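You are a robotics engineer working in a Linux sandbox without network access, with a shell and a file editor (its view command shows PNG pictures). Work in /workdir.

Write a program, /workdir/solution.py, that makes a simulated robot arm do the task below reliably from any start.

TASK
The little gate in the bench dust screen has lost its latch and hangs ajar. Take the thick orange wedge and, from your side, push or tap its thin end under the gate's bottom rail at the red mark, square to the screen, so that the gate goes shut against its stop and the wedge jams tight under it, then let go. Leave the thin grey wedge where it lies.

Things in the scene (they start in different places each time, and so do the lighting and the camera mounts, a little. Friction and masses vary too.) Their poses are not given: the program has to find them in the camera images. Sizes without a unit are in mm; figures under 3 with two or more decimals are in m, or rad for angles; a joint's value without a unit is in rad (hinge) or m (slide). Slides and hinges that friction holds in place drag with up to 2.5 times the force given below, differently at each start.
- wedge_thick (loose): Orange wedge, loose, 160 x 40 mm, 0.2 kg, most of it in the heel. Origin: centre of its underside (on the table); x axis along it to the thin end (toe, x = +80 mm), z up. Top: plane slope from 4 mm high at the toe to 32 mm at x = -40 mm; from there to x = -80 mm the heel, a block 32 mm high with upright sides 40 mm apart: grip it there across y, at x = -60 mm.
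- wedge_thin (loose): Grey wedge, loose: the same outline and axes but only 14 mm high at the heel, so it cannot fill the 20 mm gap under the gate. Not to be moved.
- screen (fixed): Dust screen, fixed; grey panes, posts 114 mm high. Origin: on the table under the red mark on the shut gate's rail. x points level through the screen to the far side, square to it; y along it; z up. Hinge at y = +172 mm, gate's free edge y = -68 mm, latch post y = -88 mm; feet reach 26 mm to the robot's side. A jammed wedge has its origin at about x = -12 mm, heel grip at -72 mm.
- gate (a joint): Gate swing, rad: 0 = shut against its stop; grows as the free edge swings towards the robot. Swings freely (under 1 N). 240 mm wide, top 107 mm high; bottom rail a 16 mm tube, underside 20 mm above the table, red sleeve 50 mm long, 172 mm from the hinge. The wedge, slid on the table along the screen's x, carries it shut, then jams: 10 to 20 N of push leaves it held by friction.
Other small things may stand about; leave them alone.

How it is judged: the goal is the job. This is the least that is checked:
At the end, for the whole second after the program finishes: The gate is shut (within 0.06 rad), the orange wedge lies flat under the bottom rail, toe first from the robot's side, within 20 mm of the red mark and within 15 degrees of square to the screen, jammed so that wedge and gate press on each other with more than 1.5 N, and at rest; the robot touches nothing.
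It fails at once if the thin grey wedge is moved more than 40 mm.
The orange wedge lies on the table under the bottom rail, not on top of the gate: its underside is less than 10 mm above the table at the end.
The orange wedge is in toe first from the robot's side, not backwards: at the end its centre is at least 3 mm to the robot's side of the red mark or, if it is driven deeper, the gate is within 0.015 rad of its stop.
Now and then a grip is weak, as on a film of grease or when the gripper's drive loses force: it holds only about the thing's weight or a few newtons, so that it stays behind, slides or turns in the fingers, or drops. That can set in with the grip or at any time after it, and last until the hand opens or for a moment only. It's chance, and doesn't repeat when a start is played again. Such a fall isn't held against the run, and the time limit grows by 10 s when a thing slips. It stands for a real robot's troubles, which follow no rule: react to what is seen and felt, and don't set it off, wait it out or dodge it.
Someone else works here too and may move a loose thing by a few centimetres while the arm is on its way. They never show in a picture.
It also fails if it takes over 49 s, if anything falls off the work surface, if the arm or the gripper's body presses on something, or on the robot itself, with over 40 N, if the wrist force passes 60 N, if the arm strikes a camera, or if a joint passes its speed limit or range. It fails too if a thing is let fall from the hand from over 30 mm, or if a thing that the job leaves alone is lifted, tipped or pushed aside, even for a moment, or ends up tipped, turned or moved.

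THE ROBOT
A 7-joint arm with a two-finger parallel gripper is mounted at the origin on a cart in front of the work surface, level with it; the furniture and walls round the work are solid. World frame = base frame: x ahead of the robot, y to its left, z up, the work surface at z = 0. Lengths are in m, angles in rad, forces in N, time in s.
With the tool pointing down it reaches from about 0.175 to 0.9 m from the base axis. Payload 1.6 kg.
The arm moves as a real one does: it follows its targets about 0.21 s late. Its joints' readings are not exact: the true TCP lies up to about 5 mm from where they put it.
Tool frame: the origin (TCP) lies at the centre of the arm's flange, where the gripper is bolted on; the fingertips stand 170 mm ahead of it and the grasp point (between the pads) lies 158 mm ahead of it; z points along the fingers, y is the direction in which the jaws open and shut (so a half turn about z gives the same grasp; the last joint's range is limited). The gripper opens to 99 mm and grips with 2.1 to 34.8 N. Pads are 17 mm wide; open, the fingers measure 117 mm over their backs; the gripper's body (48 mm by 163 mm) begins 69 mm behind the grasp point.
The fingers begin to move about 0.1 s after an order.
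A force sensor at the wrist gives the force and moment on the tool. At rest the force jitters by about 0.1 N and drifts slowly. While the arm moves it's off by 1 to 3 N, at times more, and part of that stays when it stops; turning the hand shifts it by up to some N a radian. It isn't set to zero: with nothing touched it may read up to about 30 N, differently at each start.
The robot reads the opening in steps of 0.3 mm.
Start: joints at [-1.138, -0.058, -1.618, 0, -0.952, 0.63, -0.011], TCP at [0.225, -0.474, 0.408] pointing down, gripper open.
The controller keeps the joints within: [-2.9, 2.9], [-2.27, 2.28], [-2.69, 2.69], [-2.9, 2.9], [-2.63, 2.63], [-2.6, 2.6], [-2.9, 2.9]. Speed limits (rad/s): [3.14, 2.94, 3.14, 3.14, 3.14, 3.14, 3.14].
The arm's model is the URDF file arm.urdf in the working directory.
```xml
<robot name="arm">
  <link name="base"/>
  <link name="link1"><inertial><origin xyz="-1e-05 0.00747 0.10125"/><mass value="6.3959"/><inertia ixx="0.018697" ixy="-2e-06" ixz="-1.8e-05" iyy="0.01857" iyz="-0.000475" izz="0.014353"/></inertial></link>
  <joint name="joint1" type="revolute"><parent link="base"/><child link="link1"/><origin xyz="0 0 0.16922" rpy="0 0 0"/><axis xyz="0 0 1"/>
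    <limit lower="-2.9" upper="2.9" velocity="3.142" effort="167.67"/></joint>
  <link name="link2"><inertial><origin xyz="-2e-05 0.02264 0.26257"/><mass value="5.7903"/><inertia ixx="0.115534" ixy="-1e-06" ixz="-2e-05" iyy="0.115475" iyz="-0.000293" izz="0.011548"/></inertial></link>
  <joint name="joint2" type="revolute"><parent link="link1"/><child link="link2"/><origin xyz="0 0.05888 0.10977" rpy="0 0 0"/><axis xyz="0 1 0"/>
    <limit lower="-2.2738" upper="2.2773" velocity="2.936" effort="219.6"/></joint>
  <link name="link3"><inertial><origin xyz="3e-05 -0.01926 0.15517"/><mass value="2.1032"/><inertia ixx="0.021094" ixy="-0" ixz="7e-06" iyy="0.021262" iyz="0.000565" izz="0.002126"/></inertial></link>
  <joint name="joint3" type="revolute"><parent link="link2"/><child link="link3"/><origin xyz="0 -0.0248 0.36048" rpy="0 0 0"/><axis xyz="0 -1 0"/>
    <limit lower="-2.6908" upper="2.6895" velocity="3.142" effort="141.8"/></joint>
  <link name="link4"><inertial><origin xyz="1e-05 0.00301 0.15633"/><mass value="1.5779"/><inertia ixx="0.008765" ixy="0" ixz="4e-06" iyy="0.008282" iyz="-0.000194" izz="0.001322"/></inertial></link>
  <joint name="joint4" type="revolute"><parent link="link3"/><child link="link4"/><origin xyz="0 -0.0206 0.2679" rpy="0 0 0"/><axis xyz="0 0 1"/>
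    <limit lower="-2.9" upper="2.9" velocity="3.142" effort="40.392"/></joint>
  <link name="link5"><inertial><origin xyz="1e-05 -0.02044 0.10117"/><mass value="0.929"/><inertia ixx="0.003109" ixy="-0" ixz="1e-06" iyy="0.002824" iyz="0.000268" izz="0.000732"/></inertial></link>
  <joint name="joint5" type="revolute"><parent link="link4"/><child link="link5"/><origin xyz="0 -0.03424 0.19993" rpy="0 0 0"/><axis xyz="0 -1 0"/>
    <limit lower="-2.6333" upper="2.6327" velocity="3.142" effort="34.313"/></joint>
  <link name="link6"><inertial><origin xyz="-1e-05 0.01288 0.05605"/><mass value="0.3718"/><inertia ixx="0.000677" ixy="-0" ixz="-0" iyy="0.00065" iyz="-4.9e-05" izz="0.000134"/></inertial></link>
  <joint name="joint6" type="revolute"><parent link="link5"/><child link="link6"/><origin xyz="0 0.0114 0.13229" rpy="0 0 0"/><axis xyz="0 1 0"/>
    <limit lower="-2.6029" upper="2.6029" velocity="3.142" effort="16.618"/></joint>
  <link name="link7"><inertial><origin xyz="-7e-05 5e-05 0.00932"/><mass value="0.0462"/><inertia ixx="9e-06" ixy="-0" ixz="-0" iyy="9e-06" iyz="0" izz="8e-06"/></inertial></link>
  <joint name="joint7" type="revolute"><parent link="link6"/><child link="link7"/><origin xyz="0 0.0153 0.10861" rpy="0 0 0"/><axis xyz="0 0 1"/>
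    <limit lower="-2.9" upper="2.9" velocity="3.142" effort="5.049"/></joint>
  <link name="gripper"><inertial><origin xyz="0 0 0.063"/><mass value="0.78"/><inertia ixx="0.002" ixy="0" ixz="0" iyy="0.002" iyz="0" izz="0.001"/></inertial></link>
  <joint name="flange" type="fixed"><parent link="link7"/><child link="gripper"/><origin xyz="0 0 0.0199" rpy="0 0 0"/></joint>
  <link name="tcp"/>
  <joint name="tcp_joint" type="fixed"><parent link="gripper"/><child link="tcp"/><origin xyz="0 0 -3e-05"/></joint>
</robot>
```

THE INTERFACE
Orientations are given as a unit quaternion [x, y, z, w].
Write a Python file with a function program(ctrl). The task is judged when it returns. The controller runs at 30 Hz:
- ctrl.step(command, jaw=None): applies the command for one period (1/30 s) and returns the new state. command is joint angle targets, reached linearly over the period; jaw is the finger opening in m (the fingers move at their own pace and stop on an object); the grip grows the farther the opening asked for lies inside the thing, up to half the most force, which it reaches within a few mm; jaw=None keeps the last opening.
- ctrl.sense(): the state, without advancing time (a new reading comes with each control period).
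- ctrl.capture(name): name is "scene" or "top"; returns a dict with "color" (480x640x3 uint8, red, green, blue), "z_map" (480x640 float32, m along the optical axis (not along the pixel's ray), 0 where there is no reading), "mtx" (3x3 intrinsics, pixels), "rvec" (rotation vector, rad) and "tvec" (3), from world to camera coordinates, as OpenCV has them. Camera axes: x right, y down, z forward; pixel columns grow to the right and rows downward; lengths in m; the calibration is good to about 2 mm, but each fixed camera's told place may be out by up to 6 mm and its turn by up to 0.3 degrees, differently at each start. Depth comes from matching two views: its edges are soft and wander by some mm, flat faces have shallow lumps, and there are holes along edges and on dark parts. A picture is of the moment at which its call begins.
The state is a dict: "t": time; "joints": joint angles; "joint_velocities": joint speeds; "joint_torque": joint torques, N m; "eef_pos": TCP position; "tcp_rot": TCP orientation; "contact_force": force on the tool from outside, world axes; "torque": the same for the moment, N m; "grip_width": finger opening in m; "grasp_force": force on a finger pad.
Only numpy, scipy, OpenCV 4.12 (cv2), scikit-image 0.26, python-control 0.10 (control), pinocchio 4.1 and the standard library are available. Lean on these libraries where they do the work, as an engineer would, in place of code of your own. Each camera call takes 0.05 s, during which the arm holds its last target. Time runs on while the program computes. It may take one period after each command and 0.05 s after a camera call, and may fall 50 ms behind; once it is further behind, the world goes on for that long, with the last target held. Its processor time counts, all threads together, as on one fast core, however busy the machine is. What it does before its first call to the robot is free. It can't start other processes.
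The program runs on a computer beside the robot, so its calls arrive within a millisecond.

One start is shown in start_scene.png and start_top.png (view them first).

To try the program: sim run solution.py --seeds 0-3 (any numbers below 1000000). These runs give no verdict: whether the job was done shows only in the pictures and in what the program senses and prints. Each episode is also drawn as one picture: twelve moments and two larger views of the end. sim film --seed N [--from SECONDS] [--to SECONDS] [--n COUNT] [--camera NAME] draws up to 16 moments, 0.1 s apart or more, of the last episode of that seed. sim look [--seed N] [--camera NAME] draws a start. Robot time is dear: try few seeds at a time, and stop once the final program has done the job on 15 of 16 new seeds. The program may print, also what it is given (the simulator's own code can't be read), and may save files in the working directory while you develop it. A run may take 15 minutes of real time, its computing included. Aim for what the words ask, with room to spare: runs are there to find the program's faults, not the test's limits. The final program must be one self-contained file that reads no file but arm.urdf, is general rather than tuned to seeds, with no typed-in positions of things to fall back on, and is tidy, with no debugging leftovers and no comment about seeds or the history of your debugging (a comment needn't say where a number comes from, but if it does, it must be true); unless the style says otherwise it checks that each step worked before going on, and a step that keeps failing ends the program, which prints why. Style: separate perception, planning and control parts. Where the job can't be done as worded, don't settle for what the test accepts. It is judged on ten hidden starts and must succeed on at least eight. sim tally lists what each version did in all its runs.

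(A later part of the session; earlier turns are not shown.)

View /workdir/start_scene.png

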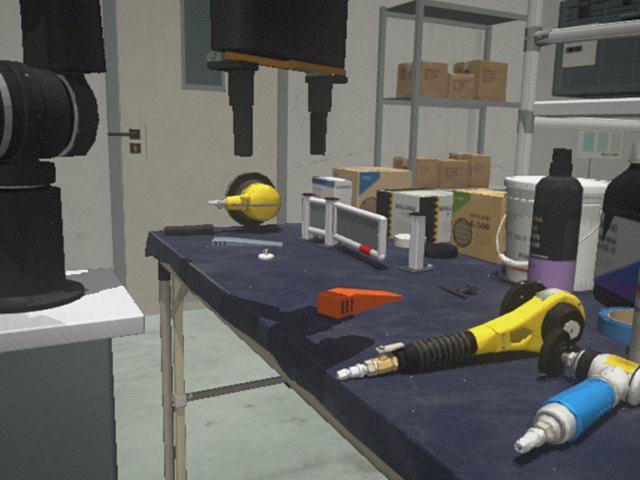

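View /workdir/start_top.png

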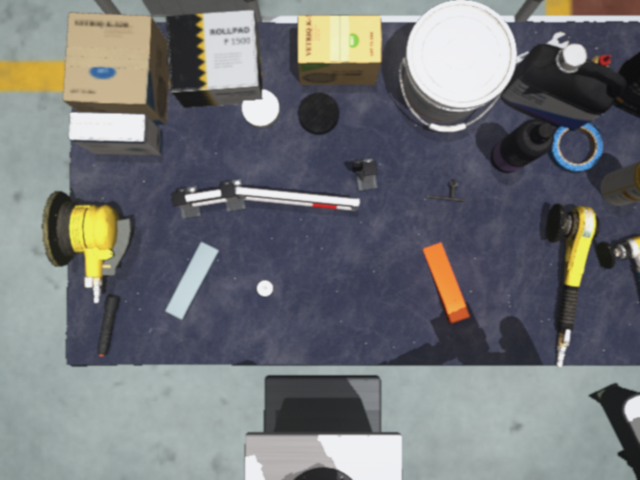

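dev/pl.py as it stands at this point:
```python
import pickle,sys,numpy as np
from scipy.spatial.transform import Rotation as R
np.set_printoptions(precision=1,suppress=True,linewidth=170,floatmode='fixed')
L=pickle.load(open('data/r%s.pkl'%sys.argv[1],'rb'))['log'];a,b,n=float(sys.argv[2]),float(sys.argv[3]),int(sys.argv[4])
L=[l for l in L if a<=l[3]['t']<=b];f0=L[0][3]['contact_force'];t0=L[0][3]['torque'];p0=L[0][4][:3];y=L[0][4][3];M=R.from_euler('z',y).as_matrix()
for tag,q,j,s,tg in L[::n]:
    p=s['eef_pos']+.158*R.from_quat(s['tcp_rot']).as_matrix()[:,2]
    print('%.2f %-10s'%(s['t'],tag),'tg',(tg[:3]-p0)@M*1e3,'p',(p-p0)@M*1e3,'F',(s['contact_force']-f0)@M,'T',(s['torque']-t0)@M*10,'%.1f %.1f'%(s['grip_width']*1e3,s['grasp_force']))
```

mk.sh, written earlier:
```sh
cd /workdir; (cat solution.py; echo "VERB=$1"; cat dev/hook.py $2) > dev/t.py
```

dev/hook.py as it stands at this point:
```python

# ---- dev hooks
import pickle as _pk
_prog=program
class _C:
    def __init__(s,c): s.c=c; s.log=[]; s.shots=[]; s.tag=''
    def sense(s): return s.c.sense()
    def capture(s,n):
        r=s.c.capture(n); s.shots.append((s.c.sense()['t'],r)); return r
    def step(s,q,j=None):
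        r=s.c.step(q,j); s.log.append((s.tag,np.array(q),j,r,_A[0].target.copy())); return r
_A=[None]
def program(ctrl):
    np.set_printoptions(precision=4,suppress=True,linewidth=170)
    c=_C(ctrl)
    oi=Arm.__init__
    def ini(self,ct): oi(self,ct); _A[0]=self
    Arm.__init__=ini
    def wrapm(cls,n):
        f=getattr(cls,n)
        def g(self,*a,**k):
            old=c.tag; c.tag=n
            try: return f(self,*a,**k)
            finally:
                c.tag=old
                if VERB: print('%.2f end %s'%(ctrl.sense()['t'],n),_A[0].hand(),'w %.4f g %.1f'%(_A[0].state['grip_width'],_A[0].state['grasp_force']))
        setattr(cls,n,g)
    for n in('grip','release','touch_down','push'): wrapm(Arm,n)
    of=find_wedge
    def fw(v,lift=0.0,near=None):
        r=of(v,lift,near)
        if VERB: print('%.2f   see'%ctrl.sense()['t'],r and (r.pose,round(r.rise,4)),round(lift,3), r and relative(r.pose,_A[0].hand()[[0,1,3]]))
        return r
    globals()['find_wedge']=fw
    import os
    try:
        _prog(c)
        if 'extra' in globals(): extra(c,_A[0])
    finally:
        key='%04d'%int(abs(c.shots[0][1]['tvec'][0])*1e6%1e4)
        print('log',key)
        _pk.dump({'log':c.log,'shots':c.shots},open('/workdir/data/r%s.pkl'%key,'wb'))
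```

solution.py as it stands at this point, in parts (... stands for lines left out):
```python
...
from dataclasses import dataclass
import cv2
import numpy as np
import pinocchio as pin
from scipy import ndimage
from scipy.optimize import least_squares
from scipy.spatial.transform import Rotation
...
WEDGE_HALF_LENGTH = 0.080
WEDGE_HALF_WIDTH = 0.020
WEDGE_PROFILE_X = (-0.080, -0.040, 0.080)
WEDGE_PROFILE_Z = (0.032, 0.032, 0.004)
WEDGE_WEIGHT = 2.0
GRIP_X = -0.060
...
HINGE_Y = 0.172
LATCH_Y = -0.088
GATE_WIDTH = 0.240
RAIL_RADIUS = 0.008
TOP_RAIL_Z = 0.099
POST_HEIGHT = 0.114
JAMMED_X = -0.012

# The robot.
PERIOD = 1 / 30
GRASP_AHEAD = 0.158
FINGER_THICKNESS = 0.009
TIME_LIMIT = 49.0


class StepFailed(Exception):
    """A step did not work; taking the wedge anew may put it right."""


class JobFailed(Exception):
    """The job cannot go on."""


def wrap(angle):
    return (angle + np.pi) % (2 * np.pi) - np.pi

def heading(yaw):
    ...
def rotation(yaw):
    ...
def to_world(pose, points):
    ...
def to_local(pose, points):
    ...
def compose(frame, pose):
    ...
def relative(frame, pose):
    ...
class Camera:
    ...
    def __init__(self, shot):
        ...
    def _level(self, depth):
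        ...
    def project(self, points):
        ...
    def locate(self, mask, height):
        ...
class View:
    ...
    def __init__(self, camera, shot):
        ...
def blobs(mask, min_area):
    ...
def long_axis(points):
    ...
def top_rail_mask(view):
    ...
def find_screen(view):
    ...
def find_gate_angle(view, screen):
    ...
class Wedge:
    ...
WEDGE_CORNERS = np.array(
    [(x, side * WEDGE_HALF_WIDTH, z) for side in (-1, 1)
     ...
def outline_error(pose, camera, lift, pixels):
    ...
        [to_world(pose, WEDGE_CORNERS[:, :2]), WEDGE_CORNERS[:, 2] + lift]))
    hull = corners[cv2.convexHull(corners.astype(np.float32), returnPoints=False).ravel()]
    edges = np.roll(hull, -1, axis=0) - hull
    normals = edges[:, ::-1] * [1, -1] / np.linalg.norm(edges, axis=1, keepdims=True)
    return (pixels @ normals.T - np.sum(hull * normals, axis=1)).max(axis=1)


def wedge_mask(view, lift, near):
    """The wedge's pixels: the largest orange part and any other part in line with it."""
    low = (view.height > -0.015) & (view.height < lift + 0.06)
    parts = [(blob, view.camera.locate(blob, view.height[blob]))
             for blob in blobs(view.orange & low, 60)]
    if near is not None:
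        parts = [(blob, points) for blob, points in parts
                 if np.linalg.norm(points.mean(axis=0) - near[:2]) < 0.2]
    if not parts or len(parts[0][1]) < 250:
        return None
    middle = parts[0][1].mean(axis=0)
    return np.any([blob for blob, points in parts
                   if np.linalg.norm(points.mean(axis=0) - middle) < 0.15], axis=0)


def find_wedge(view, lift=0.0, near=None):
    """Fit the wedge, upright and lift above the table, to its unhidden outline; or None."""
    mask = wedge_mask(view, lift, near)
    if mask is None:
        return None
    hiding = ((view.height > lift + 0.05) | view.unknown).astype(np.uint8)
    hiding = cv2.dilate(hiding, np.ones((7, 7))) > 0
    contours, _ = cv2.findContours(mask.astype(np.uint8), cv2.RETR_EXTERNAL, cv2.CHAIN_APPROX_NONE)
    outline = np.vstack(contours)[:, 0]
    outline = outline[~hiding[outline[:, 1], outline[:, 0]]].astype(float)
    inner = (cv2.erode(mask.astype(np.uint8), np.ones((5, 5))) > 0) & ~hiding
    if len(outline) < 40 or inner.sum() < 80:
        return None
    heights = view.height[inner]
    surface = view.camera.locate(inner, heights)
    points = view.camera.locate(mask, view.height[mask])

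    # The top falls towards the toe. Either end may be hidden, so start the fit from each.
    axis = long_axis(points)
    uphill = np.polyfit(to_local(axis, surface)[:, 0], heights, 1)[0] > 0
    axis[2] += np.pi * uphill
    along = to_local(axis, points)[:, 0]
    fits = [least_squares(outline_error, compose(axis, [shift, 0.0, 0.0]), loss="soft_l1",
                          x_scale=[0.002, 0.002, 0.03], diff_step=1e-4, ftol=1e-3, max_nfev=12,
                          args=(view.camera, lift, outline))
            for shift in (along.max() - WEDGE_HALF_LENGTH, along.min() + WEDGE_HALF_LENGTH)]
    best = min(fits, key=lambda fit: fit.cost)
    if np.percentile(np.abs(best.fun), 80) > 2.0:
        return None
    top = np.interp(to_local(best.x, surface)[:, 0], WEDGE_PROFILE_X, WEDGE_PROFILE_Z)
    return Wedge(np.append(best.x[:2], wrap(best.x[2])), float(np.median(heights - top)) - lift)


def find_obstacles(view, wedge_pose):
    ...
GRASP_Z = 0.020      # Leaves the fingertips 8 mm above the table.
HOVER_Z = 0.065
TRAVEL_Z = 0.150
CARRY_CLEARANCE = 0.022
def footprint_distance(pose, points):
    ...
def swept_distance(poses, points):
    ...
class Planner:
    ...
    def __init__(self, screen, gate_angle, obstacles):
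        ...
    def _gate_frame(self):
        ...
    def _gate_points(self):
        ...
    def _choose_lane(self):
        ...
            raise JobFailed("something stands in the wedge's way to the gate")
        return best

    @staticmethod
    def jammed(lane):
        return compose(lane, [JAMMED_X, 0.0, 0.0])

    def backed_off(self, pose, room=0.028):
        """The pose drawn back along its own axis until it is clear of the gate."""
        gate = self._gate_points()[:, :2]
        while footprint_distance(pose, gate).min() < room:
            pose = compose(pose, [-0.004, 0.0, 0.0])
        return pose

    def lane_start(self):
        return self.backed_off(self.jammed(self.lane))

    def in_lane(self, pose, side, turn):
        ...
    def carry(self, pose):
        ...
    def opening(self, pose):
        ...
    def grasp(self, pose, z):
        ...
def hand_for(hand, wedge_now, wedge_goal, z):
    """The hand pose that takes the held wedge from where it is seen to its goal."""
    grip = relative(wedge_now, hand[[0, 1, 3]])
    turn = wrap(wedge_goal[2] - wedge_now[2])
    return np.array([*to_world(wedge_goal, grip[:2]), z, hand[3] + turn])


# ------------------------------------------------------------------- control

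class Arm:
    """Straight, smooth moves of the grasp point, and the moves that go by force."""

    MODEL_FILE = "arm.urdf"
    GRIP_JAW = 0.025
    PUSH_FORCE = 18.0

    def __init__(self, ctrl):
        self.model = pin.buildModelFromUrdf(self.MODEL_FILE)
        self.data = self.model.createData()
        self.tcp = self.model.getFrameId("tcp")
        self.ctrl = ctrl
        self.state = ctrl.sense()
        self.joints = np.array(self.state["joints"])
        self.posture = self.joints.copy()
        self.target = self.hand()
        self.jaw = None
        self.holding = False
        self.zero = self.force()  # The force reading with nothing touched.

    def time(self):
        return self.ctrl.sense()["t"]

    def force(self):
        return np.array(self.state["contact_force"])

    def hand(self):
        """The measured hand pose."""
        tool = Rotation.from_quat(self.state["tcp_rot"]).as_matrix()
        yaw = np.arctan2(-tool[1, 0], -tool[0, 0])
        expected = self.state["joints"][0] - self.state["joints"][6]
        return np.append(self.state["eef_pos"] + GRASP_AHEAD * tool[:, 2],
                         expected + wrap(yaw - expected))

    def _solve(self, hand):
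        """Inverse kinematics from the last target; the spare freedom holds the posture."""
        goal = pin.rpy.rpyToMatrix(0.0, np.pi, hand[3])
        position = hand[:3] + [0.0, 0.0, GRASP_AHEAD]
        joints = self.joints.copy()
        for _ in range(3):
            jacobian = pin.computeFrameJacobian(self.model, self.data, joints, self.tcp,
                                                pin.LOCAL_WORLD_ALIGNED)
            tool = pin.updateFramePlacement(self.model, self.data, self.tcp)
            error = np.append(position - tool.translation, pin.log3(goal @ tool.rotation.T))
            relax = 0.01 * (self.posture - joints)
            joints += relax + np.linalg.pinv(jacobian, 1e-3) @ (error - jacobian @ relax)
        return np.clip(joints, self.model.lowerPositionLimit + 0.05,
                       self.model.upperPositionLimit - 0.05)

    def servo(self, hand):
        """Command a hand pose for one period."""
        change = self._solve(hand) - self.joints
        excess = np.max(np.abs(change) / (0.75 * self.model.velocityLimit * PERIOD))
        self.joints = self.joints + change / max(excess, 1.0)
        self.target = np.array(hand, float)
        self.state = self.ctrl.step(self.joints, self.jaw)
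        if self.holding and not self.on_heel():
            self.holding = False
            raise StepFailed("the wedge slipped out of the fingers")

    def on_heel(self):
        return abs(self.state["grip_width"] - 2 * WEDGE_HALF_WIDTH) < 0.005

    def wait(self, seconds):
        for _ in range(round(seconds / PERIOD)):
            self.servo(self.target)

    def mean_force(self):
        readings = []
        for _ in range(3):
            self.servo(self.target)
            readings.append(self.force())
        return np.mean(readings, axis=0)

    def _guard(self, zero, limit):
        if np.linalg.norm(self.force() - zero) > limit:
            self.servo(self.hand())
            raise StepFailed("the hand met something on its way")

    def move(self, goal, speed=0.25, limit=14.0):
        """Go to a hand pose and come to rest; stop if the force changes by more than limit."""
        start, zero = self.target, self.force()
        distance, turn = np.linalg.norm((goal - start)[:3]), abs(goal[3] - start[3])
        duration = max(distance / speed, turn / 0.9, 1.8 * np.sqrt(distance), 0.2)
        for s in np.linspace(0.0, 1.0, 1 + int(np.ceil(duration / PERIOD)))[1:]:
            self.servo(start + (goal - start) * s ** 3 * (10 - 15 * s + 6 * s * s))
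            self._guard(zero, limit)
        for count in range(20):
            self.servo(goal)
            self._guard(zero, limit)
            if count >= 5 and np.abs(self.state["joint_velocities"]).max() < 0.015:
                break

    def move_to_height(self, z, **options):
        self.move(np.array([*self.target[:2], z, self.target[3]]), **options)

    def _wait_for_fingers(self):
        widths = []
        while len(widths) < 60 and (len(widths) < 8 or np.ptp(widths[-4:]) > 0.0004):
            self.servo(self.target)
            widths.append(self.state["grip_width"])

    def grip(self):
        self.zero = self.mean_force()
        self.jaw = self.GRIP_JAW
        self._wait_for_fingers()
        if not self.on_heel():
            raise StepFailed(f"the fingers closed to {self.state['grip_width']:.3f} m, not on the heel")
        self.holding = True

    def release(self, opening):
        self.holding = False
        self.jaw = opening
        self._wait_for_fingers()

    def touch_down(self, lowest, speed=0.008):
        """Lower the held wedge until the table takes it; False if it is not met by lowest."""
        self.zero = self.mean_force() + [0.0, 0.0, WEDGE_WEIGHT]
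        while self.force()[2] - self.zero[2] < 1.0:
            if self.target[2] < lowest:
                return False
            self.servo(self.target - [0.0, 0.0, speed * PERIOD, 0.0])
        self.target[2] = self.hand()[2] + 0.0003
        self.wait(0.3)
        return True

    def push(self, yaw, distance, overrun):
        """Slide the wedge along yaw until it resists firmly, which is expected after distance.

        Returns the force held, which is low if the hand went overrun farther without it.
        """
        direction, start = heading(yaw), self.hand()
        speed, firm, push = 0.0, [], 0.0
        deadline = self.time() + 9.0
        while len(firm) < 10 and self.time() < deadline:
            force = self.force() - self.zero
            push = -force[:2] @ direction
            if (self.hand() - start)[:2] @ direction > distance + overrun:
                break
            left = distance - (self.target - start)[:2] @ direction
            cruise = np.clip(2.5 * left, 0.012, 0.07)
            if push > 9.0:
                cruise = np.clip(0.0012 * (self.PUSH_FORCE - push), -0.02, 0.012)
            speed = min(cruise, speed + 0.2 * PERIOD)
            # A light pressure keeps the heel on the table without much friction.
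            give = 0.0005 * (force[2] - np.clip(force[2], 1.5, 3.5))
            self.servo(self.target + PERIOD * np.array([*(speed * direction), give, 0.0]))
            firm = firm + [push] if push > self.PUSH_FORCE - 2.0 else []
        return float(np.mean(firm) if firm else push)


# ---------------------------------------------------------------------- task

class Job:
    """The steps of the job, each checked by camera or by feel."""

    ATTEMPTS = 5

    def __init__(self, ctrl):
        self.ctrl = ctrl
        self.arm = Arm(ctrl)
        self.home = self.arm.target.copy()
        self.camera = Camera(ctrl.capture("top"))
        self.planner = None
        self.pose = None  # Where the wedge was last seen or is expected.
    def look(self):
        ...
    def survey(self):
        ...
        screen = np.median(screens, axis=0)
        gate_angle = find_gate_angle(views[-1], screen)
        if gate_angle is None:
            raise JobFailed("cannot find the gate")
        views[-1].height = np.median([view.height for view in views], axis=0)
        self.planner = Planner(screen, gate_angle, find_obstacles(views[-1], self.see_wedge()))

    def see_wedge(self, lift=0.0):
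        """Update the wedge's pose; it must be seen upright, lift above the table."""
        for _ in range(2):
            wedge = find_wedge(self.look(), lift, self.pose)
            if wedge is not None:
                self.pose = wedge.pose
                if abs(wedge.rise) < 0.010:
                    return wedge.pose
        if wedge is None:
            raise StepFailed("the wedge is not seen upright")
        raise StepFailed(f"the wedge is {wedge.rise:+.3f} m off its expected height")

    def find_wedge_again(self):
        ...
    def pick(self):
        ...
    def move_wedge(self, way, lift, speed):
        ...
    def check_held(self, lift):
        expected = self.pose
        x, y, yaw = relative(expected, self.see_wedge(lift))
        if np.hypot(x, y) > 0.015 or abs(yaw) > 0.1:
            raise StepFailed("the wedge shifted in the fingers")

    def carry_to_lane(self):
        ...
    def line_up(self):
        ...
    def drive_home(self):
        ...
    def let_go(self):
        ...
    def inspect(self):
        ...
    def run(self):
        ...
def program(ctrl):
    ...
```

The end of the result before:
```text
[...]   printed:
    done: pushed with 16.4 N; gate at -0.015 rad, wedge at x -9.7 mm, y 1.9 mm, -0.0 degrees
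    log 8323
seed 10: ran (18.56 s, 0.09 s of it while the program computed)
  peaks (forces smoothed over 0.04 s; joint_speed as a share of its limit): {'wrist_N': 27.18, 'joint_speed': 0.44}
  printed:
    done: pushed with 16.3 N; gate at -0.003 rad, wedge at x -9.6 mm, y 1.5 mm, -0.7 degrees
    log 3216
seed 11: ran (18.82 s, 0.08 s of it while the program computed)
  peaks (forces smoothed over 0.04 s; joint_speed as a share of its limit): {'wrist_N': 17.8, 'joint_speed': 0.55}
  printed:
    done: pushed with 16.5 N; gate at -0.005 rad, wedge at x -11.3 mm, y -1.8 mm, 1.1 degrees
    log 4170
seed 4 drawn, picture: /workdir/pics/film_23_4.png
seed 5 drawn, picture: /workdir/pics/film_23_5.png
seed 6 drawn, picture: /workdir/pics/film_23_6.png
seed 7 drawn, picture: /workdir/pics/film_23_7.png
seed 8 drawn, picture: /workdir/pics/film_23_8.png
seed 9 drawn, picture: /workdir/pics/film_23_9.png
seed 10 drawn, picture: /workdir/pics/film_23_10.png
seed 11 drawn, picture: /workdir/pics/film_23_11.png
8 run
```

```bash
cd /workdir; sim film --seed 6 --from 5.2 --to 9.5 --n 12; python3 dev/pl.py 5338 5.2 8 2
```

```text
picture: /workdir/pics/part_0_6.png
5.20            tg [0.0 0.0 0.0] p [-0.7 -0.1  6.5] F [0.0 0.0 0.0] T [0.0 0.0 0.0] 90.0 0.0
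5.27            tg [ 0.0 -0.0 -0.1] p [-0.7 -0.1  3.6] F [ 0.1  0.0 -0.2] T [0.1 0.1 0.0] 90.0 0.0
5.33            tg [ 0.0 -0.0 -0.1] p [-0.5 -0.1  1.8] F [-0.1  0.4  0.0] T [0.0 0.2 0.1] 90.0 0.0
5.40            tg [ 0.0 -0.0 -0.1] p [-0.3  0.0  1.0] F [0.2 0.2 0.5] T [0.0 0.1 0.1] 90.0 0.0
5.47            tg [ 0.0 -0.0 -0.1] p [-0.1  0.2  0.7] F [0.4 0.4 0.7] T [0.1 0.1 0.0] 90.0 0.0
5.58 grip       tg [ 0.0 -0.0 -0.1] p [0.1 0.3 0.5] F [0.4 0.2 0.7] T [ 0.0  0.0 -0.0] 90.0 0.0
5.65 grip       tg [ 0.0 -0.0 -0.1] p [0.2 0.3 0.4] F [0.2 0.2 0.6] T [-0.0  0.1  0.0] 90.0 0.0
5.72 grip       tg [ 0.0 -0.0 -0.1] p [0.1 0.2 0.3] F [0.3 0.2 0.8] T [ 0.0  0.1 -0.0] 90.0 0.0
5.78 grip       tg [ 0.0 -0.0 -0.1] p [0.1 0.1 0.1] F [0.0 0.2 0.6] T [ 0.1  0.1 -0.0] 80.7 0.0
5.85 grip       tg [ 0.0 -0.0 -0.1] p [0.1 0.1 0.0] F [0.2 0.0 0.6] T [ 0.0  0.1 -0.0] 65.1 0.0
5.92 grip       tg [ 0.0 -0.0 -0.1] p [0.1 0.1 0.0] F [0.3 0.2 0.6] T [-0.0  0.0  0.0] 47.6 0.0
5.98 grip       tg [ 0.0 -0.0 -0.1] p [-0.1 -0.4 -0.1] F [-1.0 -0.1  3.0] T [-1.1  2.5 -0.1] 39.9 17.4
6.05 grip       tg [ 0.0 -0.0 -0.1] p [-0.2 -0.5 -0.1] F [-1.2 -0.1  3.0] T [-0.9  2.4 -0.0] 39.9 17.4
6.17            tg [ 0.0 -0.0  1.9] p [-0.1 -0.4 -0.1] F [-0.1 -0.6  1.1] T [-1.7  0.8 -0.4] 39.9 11.0
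6.23            tg [ 0.0 -0.0 10.6] p [-0.1 -0.4 -0.2] F [ 0.1 -0.3 -0.4] T [-1.1  0.3 -0.3] 39.9 9.6
6.30            tg [ 0.0 -0.0 21.2] p [-0.3 -0.6  0.9] F [ 0.3  1.4 -1.1] T [ 1.9 -0.0  0.1] 39.9 9.5
6.37            tg [ 0.0 -0.0 26.5] p [-0.7 -1.0  5.3] F [-0.1  1.2 -1.1] T [1.9 0.2 0.3] 39.9 9.5
6.43            tg [ 0.0 -0.0 26.9] p [-0.6 -0.9 12.6] F [-0.2  0.1 -0.4] T [-1.4  0.2  0.1] 39.9 9.5
6.50            tg [ 0.0 -0.0 26.9] p [ 0.2 -0.2 19.8] F [-1.0 -2.0  2.9] T [-1.9  1.0 -0.1] 38.1 9.9
6.57 release    tg [ 0.0 -0.0 26.9] p [ 1.1  0.7 24.5] F [ 0.3 -1.1  0.9] T [-1.9  0.2 -0.0] 28.2 0.5
6.63 release    tg [ 0.0 -0.0 26.9] p [ 1.1  0.8 26.5] F [ 0.3 -1.2  0.6] T [-2.2  0.0  0.0] 25.8 0.6
6.70 release    tg [ 0.0 -0.0 26.9] p [ 0.8  0.6 26.7] F [ 0.4  0.3 -0.1] T [-0.1  0.1 -0.0] 35.0 0.0
6.77 release    tg [ 0.0 -0.0 26.9] p [ 0.5  0.2 26.6] F [0.4 0.4 0.0] T [-0.0  0.1  0.0] 50.7 0.0
6.83 release    tg [ 0.0 -0.0 26.9] p [ 0.2 -0.1 26.5] F [0.4 0.4 0.2] T [-0.1  0.1  0.0] 61.4 0.0
6.90 release    tg [ 0.0 -0.0 26.9] p [ 0.1 -0.1 26.5] F [0.3 0.3 0.3] T [-0.1  0.1 -0.0] 64.2 0.0
6.97 release    tg [ 0.0 -0.0 26.9] p [ 0.1 -0.1 26.6] F [0.4 0.3 0.4] T [-0.1  0.1  0.0] 64.8 0.0
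7.03 release    tg [ 0.0 -0.0 26.9] p [ 0.1 -0.1 26.6] F [0.3 0.4 0.2] T [-0.0  0.1  0.0] 65.1 0.0
7.10            tg [ 0.0 -0.0 27.1] p [-0.0 -0.2 26.6] F [0.2 0.3 0.3] T [0.0 0.1 0.0] 65.1 0.0
7.17            tg [ 0.0 -0.0 31.8] p [-0.0 -0.2 26.6] F [0.4 0.2 0.3] T [-0.1  0.1  0.0] 65.1 0.0
7.23            tg [ 0.0 -0.0 39.9] p [-0.3 -0.4 27.1] F [ 0.2  0.3 -0.2] T [ 0.0  0.1 -0.0] 65.1 0.0
7.30            tg [ 0.0 -0.0 44.6] p [-0.8 -0.9 29.5] F [0.2 0.4 0.8] T [-0.0  0.2  0.0] 65.1 0.0
7.37            tg [ 0.0 -0.0 44.9] p [-0.6 -0.6 34.3] F [0.1 0.0 0.8] T [-0.1  0.2 -0.0] 65.1 0.0
7.43            tg [ 0.0 -0.0 44.9] p [ 0.3  0.2 39.5] F [0.6 0.8 1.1] T [0.1 0.0 0.1] 65.1 0.0
7.50            tg [ 0.0 -0.0 44.9] p [ 0.8  0.8 43.0] F [ 0.4 -0.1  0.4] T [-0.0  0.0  0.0] 65.1 0.0
7.57            tg [ 0.0 -0.0 44.9] p [ 0.8  0.7 44.6] F [ 0.4 -0.2  0.5] T [-0.0 -0.0 -0.1] 65.1 0.0
7.68            tg [ 0.0  0.1 44.9] p [ 0.2  0.1 44.7] F [0.5 0.4 0.3] T [-0.1  0.1 -0.0] 65.1 0.0
7.75            tg [ 0.2  1.5 44.9] p [ 0.1  0.0 44.7] F [0.5 0.3 0.5] T [0.0 0.1 0.0] 65.1 0.0
7.82            tg [ 0.3  2.8 44.9] p [ 0.1  0.0 44.7] F [0.5 0.2 0.4] T [-0.0  0.0 -0.0] 74.0 0.0
7.88            tg [ 0.4  2.9 44.9] p [ 0.1  0.5 44.8] F [0.3 0.3 0.8] T [0.0 0.0 0.0] 85.7 0.0
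7.95            tg [ 0.4  2.9 44.9] p [ 0.1  1.3 44.8] F [0.3 0.1 0.7] T [0.0 0.1 0.1] 89.0 0.0
```

View /workdir/pics/part_0_6.png

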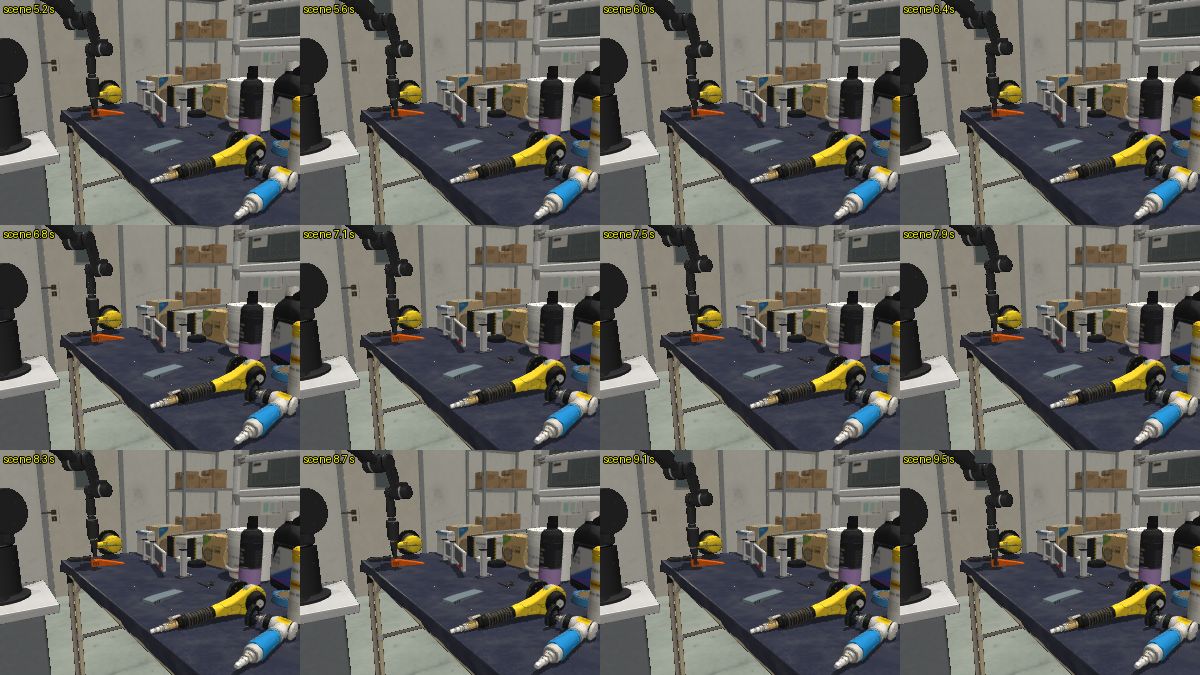

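```bash
cd /workdir; python3 - <<'E'
s=open('solution.py').read()
def rep(a,b):
    global s
    assert s.count(a)==1,a
    s=s.replace(a,b)
a=s.index("    def push("); b=s.index("# ---------------------------------------------------------------------- task")
s=s[:a]+'''    def push(self, yaw, distance, overrun):
        """Slide the wedge along yaw until it resists firmly, which is expected after distance.

        Returns the force held. Fails if the hand goes overrun farther without meeting it.
        """
        direction, start = heading(yaw), self.hand()
        if distance > 0.05:
            self.target[2] = self.table_z + self.SKIM
        speed, firm = 0.0, []
        deadline = self.time() + 12.0
        while len(firm) < 10:
            force = self.force() - self.zero
            push = -force[:2] @ direction
            if (self.hand() - start)[:2] @ direction > distance + overrun:
                raise Slipped(f"the hand passed the jam with only {push:.1f} N of push")
            if self.time() > deadline:
                raise StepFailed(f"the push does not settle, at {push:.1f} N")
            left = distance - (self.target - start)[:2] @ direction
            cruise = np.clip(2.0 * left, 0.012, 0.04)
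            if push > 9.0:
                cruise = np.clip(0.0012 * (self.PUSH_FORCE - push), -0.02, 0.012)
            speed = min(cruise, speed + 0.1 * PERIOD)
            # Near the jam, light pressure keeps the heel on the table without much friction.
            least = 1.5 if left < 0.03 else -4.0
            give = 0.0005 * (force[2] - np.clip(force[2], least, 3.5))
            self.servo(self.target + PERIOD * np.array([*(speed * direction), give, 0.0]))
            firm = firm + [push] if push > self.PUSH_FORCE - 2.0 and force[2] < 7.0 else []
        return float(np.mean(firm))


'''+s[b:]
rep("    PUSH_FORCE = 18.0\n","    PUSH_FORCE = 18.0\n    SKIM = 0.001  # The wedge slides this far off the table, where it would stick and slip.\n")
rep("""        self.zero = self.force()  # The force reading with nothing touched.
""","""        self.zero = self.force()  # The force reading with nothing touched.
        self.table_z = GRASP_Z    # The hand's height when the held wedge lies on the table.
""")
rep("""        self.holding = True
""","""        self.holding = True
        self.table_z = self.target[2]
""")
rep("self.target[2] = self.hand()[2] + 0.0003","self.table_z = self.target[2] = self.hand()[2] + 0.0003")
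rep('raise StepFailed("the wedge slipped out','raise Slipped("the wedge slipped out')
rep('raise StepFailed("the wedge shifted in','raise Slipped("the wedge shifted in')
rep('''class JobFailed''','''class Slipped(StepFailed):
    """The grip did not hold the wedge."""


class JobFailed''')
rep("TIME_LIMIT = 49.0\n","TIME_LIMIT = 49.0\nTIME_FOR_SLIP = 10.0\n")
# perception: no search window
rep("def wedge_mask(view, lift, near):","def wedge_mask(view, lift):")
rep("""    if near is not None:
        parts = [(blob, points) for blob, points in parts
                 if np.linalg.norm(points.mean(axis=0) - near[:2]) < 0.2]
""","")
rep("lift=0.0, near=None):","lift=0.0):"); rep("wedge_mask(view, lift, near)","wedge_mask(view, lift)")
rep("any other part in line with it","any other part close to it")
a=s.index("    def see_wedge(")
s=s[:a]+'''    def sight(self, lift):
        for _ in range(2):
            wedge = find_wedge(self.look(), lift)
            if wedge is not None and abs(wedge.rise) < self.RISE_TOLERANCE:
                break
        return wedge

    def see_wedge(self, may_be_hidden=False):
        """Update the pose of the wedge, which must lie flat on the table."""
        wedge = self.sight(0.0)
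        if wedge is None and may_be_hidden:
            return self.pose
        if wedge is None or abs(wedge.rise) > self.RISE_TOLERANCE:
            raise StepFailed("the orange wedge is not seen lying flat on the table")
        self.pose = wedge.pose
        return self.pose

    def check_held(self, lift):
        """See that the held wedge is where the hand should have taken it."""
        wedge = self.sight(lift)
        if wedge is None:
            raise StepFailed("the wedge is not seen in the hand")
        x, y, yaw = relative(self.pose, wedge.pose)
        if np.hypot(x, y) > 0.015 or abs(yaw) > 0.1 or abs(wedge.rise) > self.RISE_TOLERANCE:
            raise Slipped("the wedge shifted in the fingers")
        self.pose = wedge.pose

    def find_wedge_again(self):
        """Find the wedge after a failed step, taking the arm out of the view if need be."""
        try:
            self.see_wedge()
        except StepFailed:
            self.arm.move_to_height(self.home[2])
            self.arm.move(self.home, speed=0.3)
            self.see_wedge()
        gate_angle = find_gate_angle(self.look(), self.planner.screen)
        if gate_angle is not None:
            self.planner.gate_angle = gate_angle

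    def pick(self):
        """Come down on the heel, looking again on the way in case it is moved, and grip it."""
        arm, planner = self.arm, self.planner
        under_gate = planner.at_gate(self.pose)  # There the gate and the hand can hide all of it.
        if np.linalg.norm((planner.grasp(self.pose, 0.0) - arm.target)[:2]) > 0.04:
            if arm.target[2] < TRAVEL_Z:
                arm.move_to_height(TRAVEL_Z)
            arm.move(planner.grasp(self.pose, TRAVEL_Z), speed=0.3)
            self.see_wedge(under_gate)
        if not any(self.reach(HOVER_Z, 0.15, under_gate) for _ in range(4)):
            raise StepFailed("the wedge does not stay in one place")
        if not self.reach(GRASP_Z, 0.05, under_gate):
            raise StepFailed("the wedge moved as the hand came down")
        arm.grip()
        self.see_wedge(under_gate)

    def reach(self, z, speed, may_be_hidden):
        """Take the open hand to the heel at this height; True if the wedge is still there."""
        aimed = self.pose
        self.arm.jaw = self.planner.opening(aimed)
        self.arm.move(self.planner.grasp(aimed, z), speed=speed, limit=9.0)
        x, y, yaw = relative(aimed, self.see_wedge(may_be_hidden))
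        return np.hypot(x, y) < 0.006 and abs(yaw) < 0.08

    def move_wedge(self, goal, z, speed):
        hand = hand_for(self.arm.target, self.pose, goal, z)
        self.pose = goal
        self.arm.move(hand, speed=speed)

    def slide_wedge(self, goal):
        self.move_wedge(goal, self.arm.table_z + self.arm.SKIM, speed=0.05)
        self.check_held(0.0)

    def carry_to_lane(self):
        arm, planner = self.arm, self.planner
        if planner.at_gate(self.pose):
            self.slide_wedge(planner.backed_off(self.pose))
        way, lift = planner.carry(self.pose)
        arm.move_to_height(GRASP_Z + lift, speed=0.1)
        self.check_held(lift)
        for goal in way:
            self.move_wedge(goal, GRASP_Z + lift, speed=0.18)
        self.check_held(lift)
        arm.move_to_height(GRASP_Z + 0.004, speed=0.06, limit=9.0)
        if not arm.touch_down(GRASP_Z - 0.007):
            raise StepFailed("the wedge did not meet the table")
        self.check_held(0.0)

    def line_up(self):
        """Get the held wedge onto the lane, flat on the table."""
        planner = self.planner
        if planner.at_gate(self.pose) and planner.in_lane(self.pose, 0.009, 0.11):
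            return
        if not planner.in_lane(self.pose, 0.02, 0.2):
            self.carry_to_lane()
        for _ in range(3):
            if planner.in_lane(self.pose, 0.004, 0.04):
                return
            depth = min(relative(planner.lane, self.pose)[0], JAMMED_X - 0.06)
            self.slide_wedge(compose(planner.lane, [depth, 0.0, 0.0]))
        raise StepFailed("the wedge does not line up with the mark")

    def drive_home(self):
        lane = self.planner.lane
        return self.arm.push(lane[2], JAMMED_X - relative(lane, self.pose)[0], overrun=0.014)

    def let_go(self):
        """Open the hand, with the wedge on the table, and rise clear of it."""
        arm = self.arm
        if arm.holding and arm.target[2] > GRASP_Z + 0.007:
            try:
                arm.touch_down(GRASP_Z, speed=0.015)
            except Slipped as error:
                print(f"while setting down, {error}")
        arm.release(max(0.065, arm.state["grip_width"]))
        arm.move_to_height(max(HOVER_Z, arm.target[2]), speed=0.12, limit=30.0)

    def inspect(self):
        """See, with the hand drawn back, that the gate is shut and the wedge is home."""
        screen = self.planner.screen
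        back = self.arm.target[:2] - 0.10 * heading(screen[2])
        self.arm.move(np.array([*back, TRAVEL_Z, self.arm.target[3]]))
        x, y, yaw = relative(screen, self.see_wedge())
        gate_angle = find_gate_angle(self.look(), screen)
        if gate_angle is None:
            raise StepFailed("the gate is not seen")
        result = (f"gate at {gate_angle:.3f} rad, wedge at x {1000 * x:.1f} mm, "
                  f"y {1000 * y:.1f} mm, {np.degrees(yaw):.1f} degrees")
        if gate_angle > 0.04 or abs(x - JAMMED_X) > 0.012 or abs(y) > 0.013 or abs(yaw) > 0.17:
            raise StepFailed(f"not home: {result}")
        return result

    def run(self):
        self.survey()
        time_limit = TIME_LIMIT
        for attempt in range(1, self.ATTEMPTS + 1):
            try:
                if attempt > 1:
                    self.find_wedge_again()
                self.pick()
                self.line_up()
                force = self.drive_home()
                self.let_go()
                return f"pushed with {force:.1f} N; {self.inspect()}"
            except StepFailed as error:
                print(f"attempt {attempt} failed at {self.arm.time():.1f} s: {error}")
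                if isinstance(error, Slipped):
                    time_limit = TIME_LIMIT + TIME_FOR_SLIP
            self.let_go()
            if self.arm.time() > time_limit - self.SHORTEST_ATTEMPT:
                raise JobFailed("no time is left for another attempt")
        raise JobFailed(f"all {self.ATTEMPTS} attempts failed")


def program(ctrl):
    try:
        print(f"done: {Job(ctrl).run()}")
    except (JobFailed, StepFailed) as error:
        print(f"stopped: {error}")
'''
rep("    ATTEMPTS = 5\n","    ATTEMPTS = 5\n    SHORTEST_ATTEMPT = 10.0\n    RISE_TOLERANCE = 0.010\n")
rep('''    def backed_off(self, pose, room=0.028):
        """The pose drawn back along its own axis until it is clear of the gate."""
        gate = self._gate_points()[:, :2]
        while footprint_distance(pose, gate).min() < room:
''','''    def at_gate(self, pose, room=0.01):
        return footprint_distance(pose, self._gate_points()[:, :2]).min() < room

    def backed_off(self, pose):
        """The pose drawn back along its own axis until it is clear of the gate."""
        while self.at_gate(pose, room=0.028):
''')
open('solution.py','w').write(s)
h=open('dev/hook.py').read()
h=h.replace("def fw(v,lift=0.0,near=None)","def fw(v,lift=0.0)").replace("of(v,lift,near)","of(v,lift)").replace("        r=s.c.step(q,j);","        if 'inject' in globals(): j=inject(s,_A[0],j)\n        r=s.c.step(q,j);")
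open('dev/hook.py','w').write(h)
E
cat > dev/inj.py <<'E'
_S={'on':False,'done':False,'p0':None,'t':0}
def inject(c,arm,j):
    S=_S
    if S['done'] or j is None: return j
    if j>0.05:
        if S['on']: S['done']=True
        return j
    h=arm.hand()
    if c.tag=='push' and S['p0'] is None: S['p0']=h
    trig={'drop':h[2]>0.04 and abs(h[1])<0.17,'pivot':h[2]>0.04 and abs(h[1])<0.17,'start':c.tag=='push',
          'jam':c.tag=='push' and np.linalg.norm((h-S['p0'])[:2])>0.08 if S['p0'] is not None else False}[MODE]
    if trig and not S['on']: S['on']=True; S['t']=arm.state['t']; print('inject',MODE,S['t'])
    if S['on']:
        if MODE=='drop': return 0.043 if arm.state['t']-S['t']<0.3 else j
        return {'pivot':0.0395,'start':0.041,'jam':0.0393}[MODE]
    return j
E
for m in "drop 7" "pivot 8" "start 5" "jam 4"; do set -- $m; sh dev/mk.sh 1 dev/inj.py; echo "MODE='$1'" >> dev/t.py; sim run dev/t.py --seeds $2; done
```

```text
seed 7: ran (27.28 s, 0.13 s of it while the program computed)
  peaks (forces smoothed over 0.04 s; joint_speed as a share of its limit): {'wrist_N': 17.8, 'joint_speed': 0.42}
  printed:
    0.43   see (array([ 0.4499, -0.2662,  0.3351]), -0.0017) 0.0 [-0.2804 -0.1221 -1.4621]
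    2.45   see (array([ 0.4489, -0.2666,  0.3338]), -0.0013) 0.0 [-0.0595 -0.0005 -0.0015]
    3.40   see (array([ 0.449 , -0.2666,  0.3354]), -0.0027) 0.0 [-0.0595 -0.0001 -0.0012]
    4.58   see (array([ 0.4489, -0.2665,  0.3334]), -0.0012) 0.0 [-0.06   -0.0003  0.0018]
    5.12 end grip [ 0.392  -0.2861  0.02    0.3356] w 0.0399 g 17.3
    5.17   see (array([ 0.4499, -0.2675,  0.3816]), -0.0018) 0.0 [-0.0607  0.0042 -0.046 ]
    5.85   see (array([ 0.4519, -0.2687,  0.3595]), np.float64(-0.002)) 0.027 [-0.0618  0.0041 -0.024 ]
    inject drop 6.8833
    attempt 1 failed at 7.4 s: the wedge slipped out of the fingers
    7.92 end release [ 0.4285  0.0382  0.0472 -0.0871] w 0.0651 g 0.0
    8.53   see (array([ 0.4715, -0.1107,  0.1545]), -0.0023) 0.0 [-0.0187  0.1545 -0.2416]
    10.73   see (array([ 0.4711, -0.1112,  0.1656]), -0.0026) 0.0 [-0.0592  0.0022 -0.0104]
    11.72   see (array([ 0.4711, -0.1111,  0.1636]), -0.0016) 0.0 [-0.0594 -0.0005  0.0018]
    12.90   see (array([ 0.4711, -0.1111,  0.163 ]), -0.0027) 0.0 [-0.06   -0.0003  0.0002]
    13.43 end grip [ 0.4118 -0.1209  0.02    0.1636] w 0.0399 g 17.3
    13.48   see (array([ 0.4721, -0.1124,  0.1996]), -0.0024) 0.0 [-0.0607  0.0036 -0.0361]
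    14.17   see (array([ 0.4723, -0.1126,  0.2097]), np.float64(-0.0027)) 0.027 [-0.0606  0.0043 -0.0462]
    15.78   see (array([ 0.4958,  0.0728, -0.1391]), np.float64(-0.0029)) 0.027 [-0.062   0.0036 -0.0306]
    17.58 end touch_down [ 0.4351  0.0858  0.0201 -0.1696] w 0.0399 g 17.2
    17.63   see (array([ 0.4959,  0.0738, -0.1374]), -0.0029) 0.0 [-0.0619  0.0036 -0.0321]
    23.63 end push [ 0.5773  0.0679  0.0197 -0.1692] w 0.0399 g 17.3
    24.10 end release [ 0.588   0.0671  0.0226 -0.1697] w 0.0651 g 0.0
    25.88   see (array([ 0.638 ,  0.0563, -0.1373]), -0.0039) 0.0 [-0.1518  0.0019 -0.0325]
    done: pushed with 16.7 N; gate at 0.003 rad, wedge at x -11.7 mm, y 0.2 mm, -0.8 degrees
    log 7545
seed 7 drawn, picture: /workdir/pics/film_24_7.png
1 run
seed 8: ran (19.92 s, 0.09 s of it while the program computed)
  peaks (forces smoothed over 0.04 s; joint_speed as a share of its limit): {'wrist_N': 17.22, 'joint_speed': 0.51}; upsets: ['wedge_thick was moved 16 mm at 2.5 s']
  printed:
    0.44   see (array([ 0.4584,  0.255 , -0.1378]), -0.0016) 0.0 [-0.1308 -0.7538 -0.9892]
    3.29   see (array([ 0.4669,  0.2677, -0.1329]), -0.0014) 0.0 [-0.0668 -0.0147 -0.0065]
    4.28   see (array([ 0.4669,  0.2676, -0.1303]), -0.0014) 0.0 [-0.0596  0.0006 -0.0027]
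    5.46   see (array([ 0.4668,  0.267 , -0.1189]), -0.0024) 0.0 [-0.0601  0.0015 -0.0111]
    5.99 end grip [ 0.4075  0.2755  0.0201 -0.1302] w 0.0399 g 17.4
    6.04   see (array([ 0.4667,  0.2662, -0.1206]), -0.0029) 0.0 [-0.0599  0.0021 -0.0096]
    6.72   see (array([ 0.4674,  0.2663, -0.1319]), np.float64(-0.0034)) 0.027 [-0.0604  0.0012  0.0017]
    inject pivot 7.5583
    8.44   see (array([0.4813, 0.049 , 0.1223]), np.float64(-0.0015)) 0.027 [-0.0585  0.0034 -0.0014]
    10.21 end touch_down [0.423  0.0446 0.0203 0.1203] w 0.0399 g 15.0
    10.26   see (array([0.4819, 0.0487, 0.1271]), -0.0005) 0.0 [-0.059   0.0034 -0.0068]
    16.32 end push [0.5584 0.0608 0.0198 0.1198] w 0.0399 g 15.1
    16.79 end release [0.5695 0.0621 0.0228 0.1202] w 0.0651 g 0.0
    18.57   see (array([0.6169, 0.065 , 0.1265]), -0.0038) 0.0 [-0.1482  0.0041 -0.0057]
    done: pushed with 16.4 N; gate at -0.018 rad, wedge at x -9.7 mm, y -1.6 mm, 0.4 degrees
    log 2965
seed 8 drawn, picture: /workdir/pics/film_25_8.png
1 run
seed 5: ran (37.39 s, 0.14 s of it while the program computed)
  peaks (forces smoothed over 0.04 s; joint_speed as a share of its limit): {'wrist_N': 17.75, 'joint_speed': 0.55}
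  printed:
    0.43   see (array([ 0.4177,  0.2561, -0.4637]), -0.0036) 0.0 [ 0.1544 -0.7389 -0.6632]
    3.32   see (array([ 0.4174,  0.257 , -0.4737]), -0.0031) 0.0 [-0.0589 -0.0024  0.0086]
    4.30   see (array([ 0.4174,  0.2571, -0.4747]), -0.002) 0.0 [-0.0598  0.0004  0.0011]
    5.48   see (array([ 0.4174,  0.2571, -0.4752]), -0.0001) 0.0 [-0.06    0.      0.0005]
    6.02 end grip [ 0.3635  0.284   0.02   -0.4749] w 0.0399 g 17.4
    6.07   see (array([ 0.4183,  0.2582, -0.5079]), -0.0027) 0.0 [-0.0604 -0.0041  0.033 ]
    6.75   see (array([ 0.4194,  0.2585, -0.506 ]), np.float64(-0.0027)) 0.027 [-0.0608 -0.0037  0.0313]
    8.50   see (array([ 0.4932,  0.0594, -0.0919]), np.float64(-0.0026)) 0.027 [-0.0594  0.0002  0.0148]
    10.27 end touch_down [ 0.4344  0.0643  0.0201 -0.0774] w 0.0399 g 17.4
    10.32   see (array([ 0.494 ,  0.0585, -0.0969]), -0.0006) 0.0 [-0.0599 -0.      0.0195]
    inject start 10.2667
    16.58 end push [ 0.6126  0.0449  0.0199 -0.0774] w 0.0411 g 0.0
    attempt 1 failed at 16.6 s: the hand passed the jam with only 0.4 N of push
    17.05 end release [ 0.6148  0.0446  0.0198 -0.0773] w 0.0651 g 0.0
    17.80   see None 0.0 None
    17.85   see None 0.0 None
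    21.50   see (array([ 0.495 ,  0.0578, -0.1094]), -0.0022) 0.0 [-0.2094 -0.5563 -1.0152]
    23.83   see (array([ 0.4944,  0.0578, -0.1094]), -0.0015) 0.0 [-0.0598 -0.0013 -0.0024]
    24.82   see (array([ 0.4944,  0.0577, -0.1086]), -0.002) 0.0 [-0.0594  0.0003 -0.0008]
    26.00   see (array([ 0.4944,  0.0578, -0.1098]), -0.0021) 0.0 [-0.06   -0.      0.0015]
    26.53 end grip [ 0.4348  0.0643  0.0201 -0.1083] w 0.0399 g 17.4
    26.58   see (array([ 0.4944,  0.0578, -0.1099]), -0.0013) 0.0 [-0.06   -0.0001  0.0017]
    27.10   see (array([ 0.494 ,  0.0611, -0.1091]), -0.0025) 0.0 [-0.0598 -0.0001  0.0017]
    33.73 end push [ 0.5997  0.0499  0.0196 -0.1068] w 0.0399 g 17.4
    34.20 end release [ 0.6103  0.0493  0.0225 -0.1073] w 0.0651 g 0.0
    35.98   see (array([ 0.6575,  0.0433, -0.11  ]), -0.0021) 0.0 [-0.1486  0.      0.0022]
    done: pushed with 16.6 N; gate at 0.002 rad, wedge at x -12.9 mm, y -0.7 mm, -0.1 degrees
    log 5820
seed 5 drawn, picture: /workdir/pics/film_26_5.png
1 run
seed 4: ran (23.46 s, 0.07 s of it while the program computed)
  peaks (forces smoothed over 0.04 s; joint_speed as a share of its limit): {'wrist_N': 17.29, 'joint_speed': 0.32}
  printed:
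    0.42   see (array([ 0.454 , -0.2599, -0.3222]), -0.003) 0.0 [-0.1492 -0.2753 -0.8047]
    1.84   see (array([ 0.4538, -0.26  , -0.3193]), -0.0028) 0.0 [-0.0603 -0.0012 -0.0073]
    2.83   see (array([ 0.454 , -0.2599, -0.3208]), -0.0028) 0.0 [-0.0595 -0.0002  0.0016]
    4.01   see (array([ 0.4539, -0.26  , -0.3201]), -0.0028) 0.0 [-0.06    0.     -0.0008]
    4.54 end grip [ 0.3971 -0.241   0.0201 -0.3206] w 0.0399 g 17.3
    4.59   see (array([ 0.4537, -0.2616, -0.2956]), -0.0036) 0.0 [-0.0602  0.0033 -0.025 ]
    attempt 1 failed at 5.0 s: the wedge slipped out of the fingers
    5.56 end release [ 0.3968 -0.2409  0.0467 -0.3204] w 0.0651 g 0.0
    6.17   see (array([ 0.4529, -0.263 , -0.3119]), -0.0028) 0.0 [-0.0595  0.0037 -0.0088]
    6.78   see (array([ 0.4529, -0.263 , -0.3127]), -0.0045) 0.0 [-0.0603  0.0003  0.    ]
    7.96   see (array([ 0.4529, -0.263 , -0.3123]), -0.0039) 0.0 [-0.0599  0.     -0.0005]
    8.49 end grip [ 0.3959 -0.2445  0.0201 -0.3129] w 0.0399 g 17.3
    8.54   see (array([ 0.4531, -0.2647, -0.2882]), -0.0034) 0.0 [-0.0606  0.0031 -0.0247]
    9.22   see (array([ 0.4532, -0.265 , -0.2788]), np.float64(-0.0026)) 0.027 [-0.0605  0.0038 -0.034 ]
    11.91   see (array([ 0.5199,  0.0344, -0.2194]), np.float64(-0.001)) 0.027 [-0.0627 -0.0002 -0.0213]
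    13.68 end touch_down [ 0.4591  0.0489  0.0201 -0.2397] w 0.0399 g 17.3
    13.72   see (array([ 0.5204,  0.036 , -0.2218]), -0.0019) 0.0 [-0.0627 -0.0009 -0.0179]
    inject jam 16.125
    19.86 end push [ 0.6102  0.0173  0.0197 -0.2394] w 0.0399 g 17.3
    20.32 end release [ 0.6203  0.0156  0.0225 -0.2399] w 0.0651 g 0.0
    22.11   see (array([ 0.6721,  0.0036, -0.221 ]), -0.0013) 0.0 [-0.1538 -0.0017 -0.019 ]
    done: pushed with 16.3 N; gate at -0.005 rad, wedge at x -11.0 mm, y 3.0 mm, -0.9 degrees
    log 7220
seed 4 drawn, picture: /workdir/pics/film_27_4.png
1 run
```

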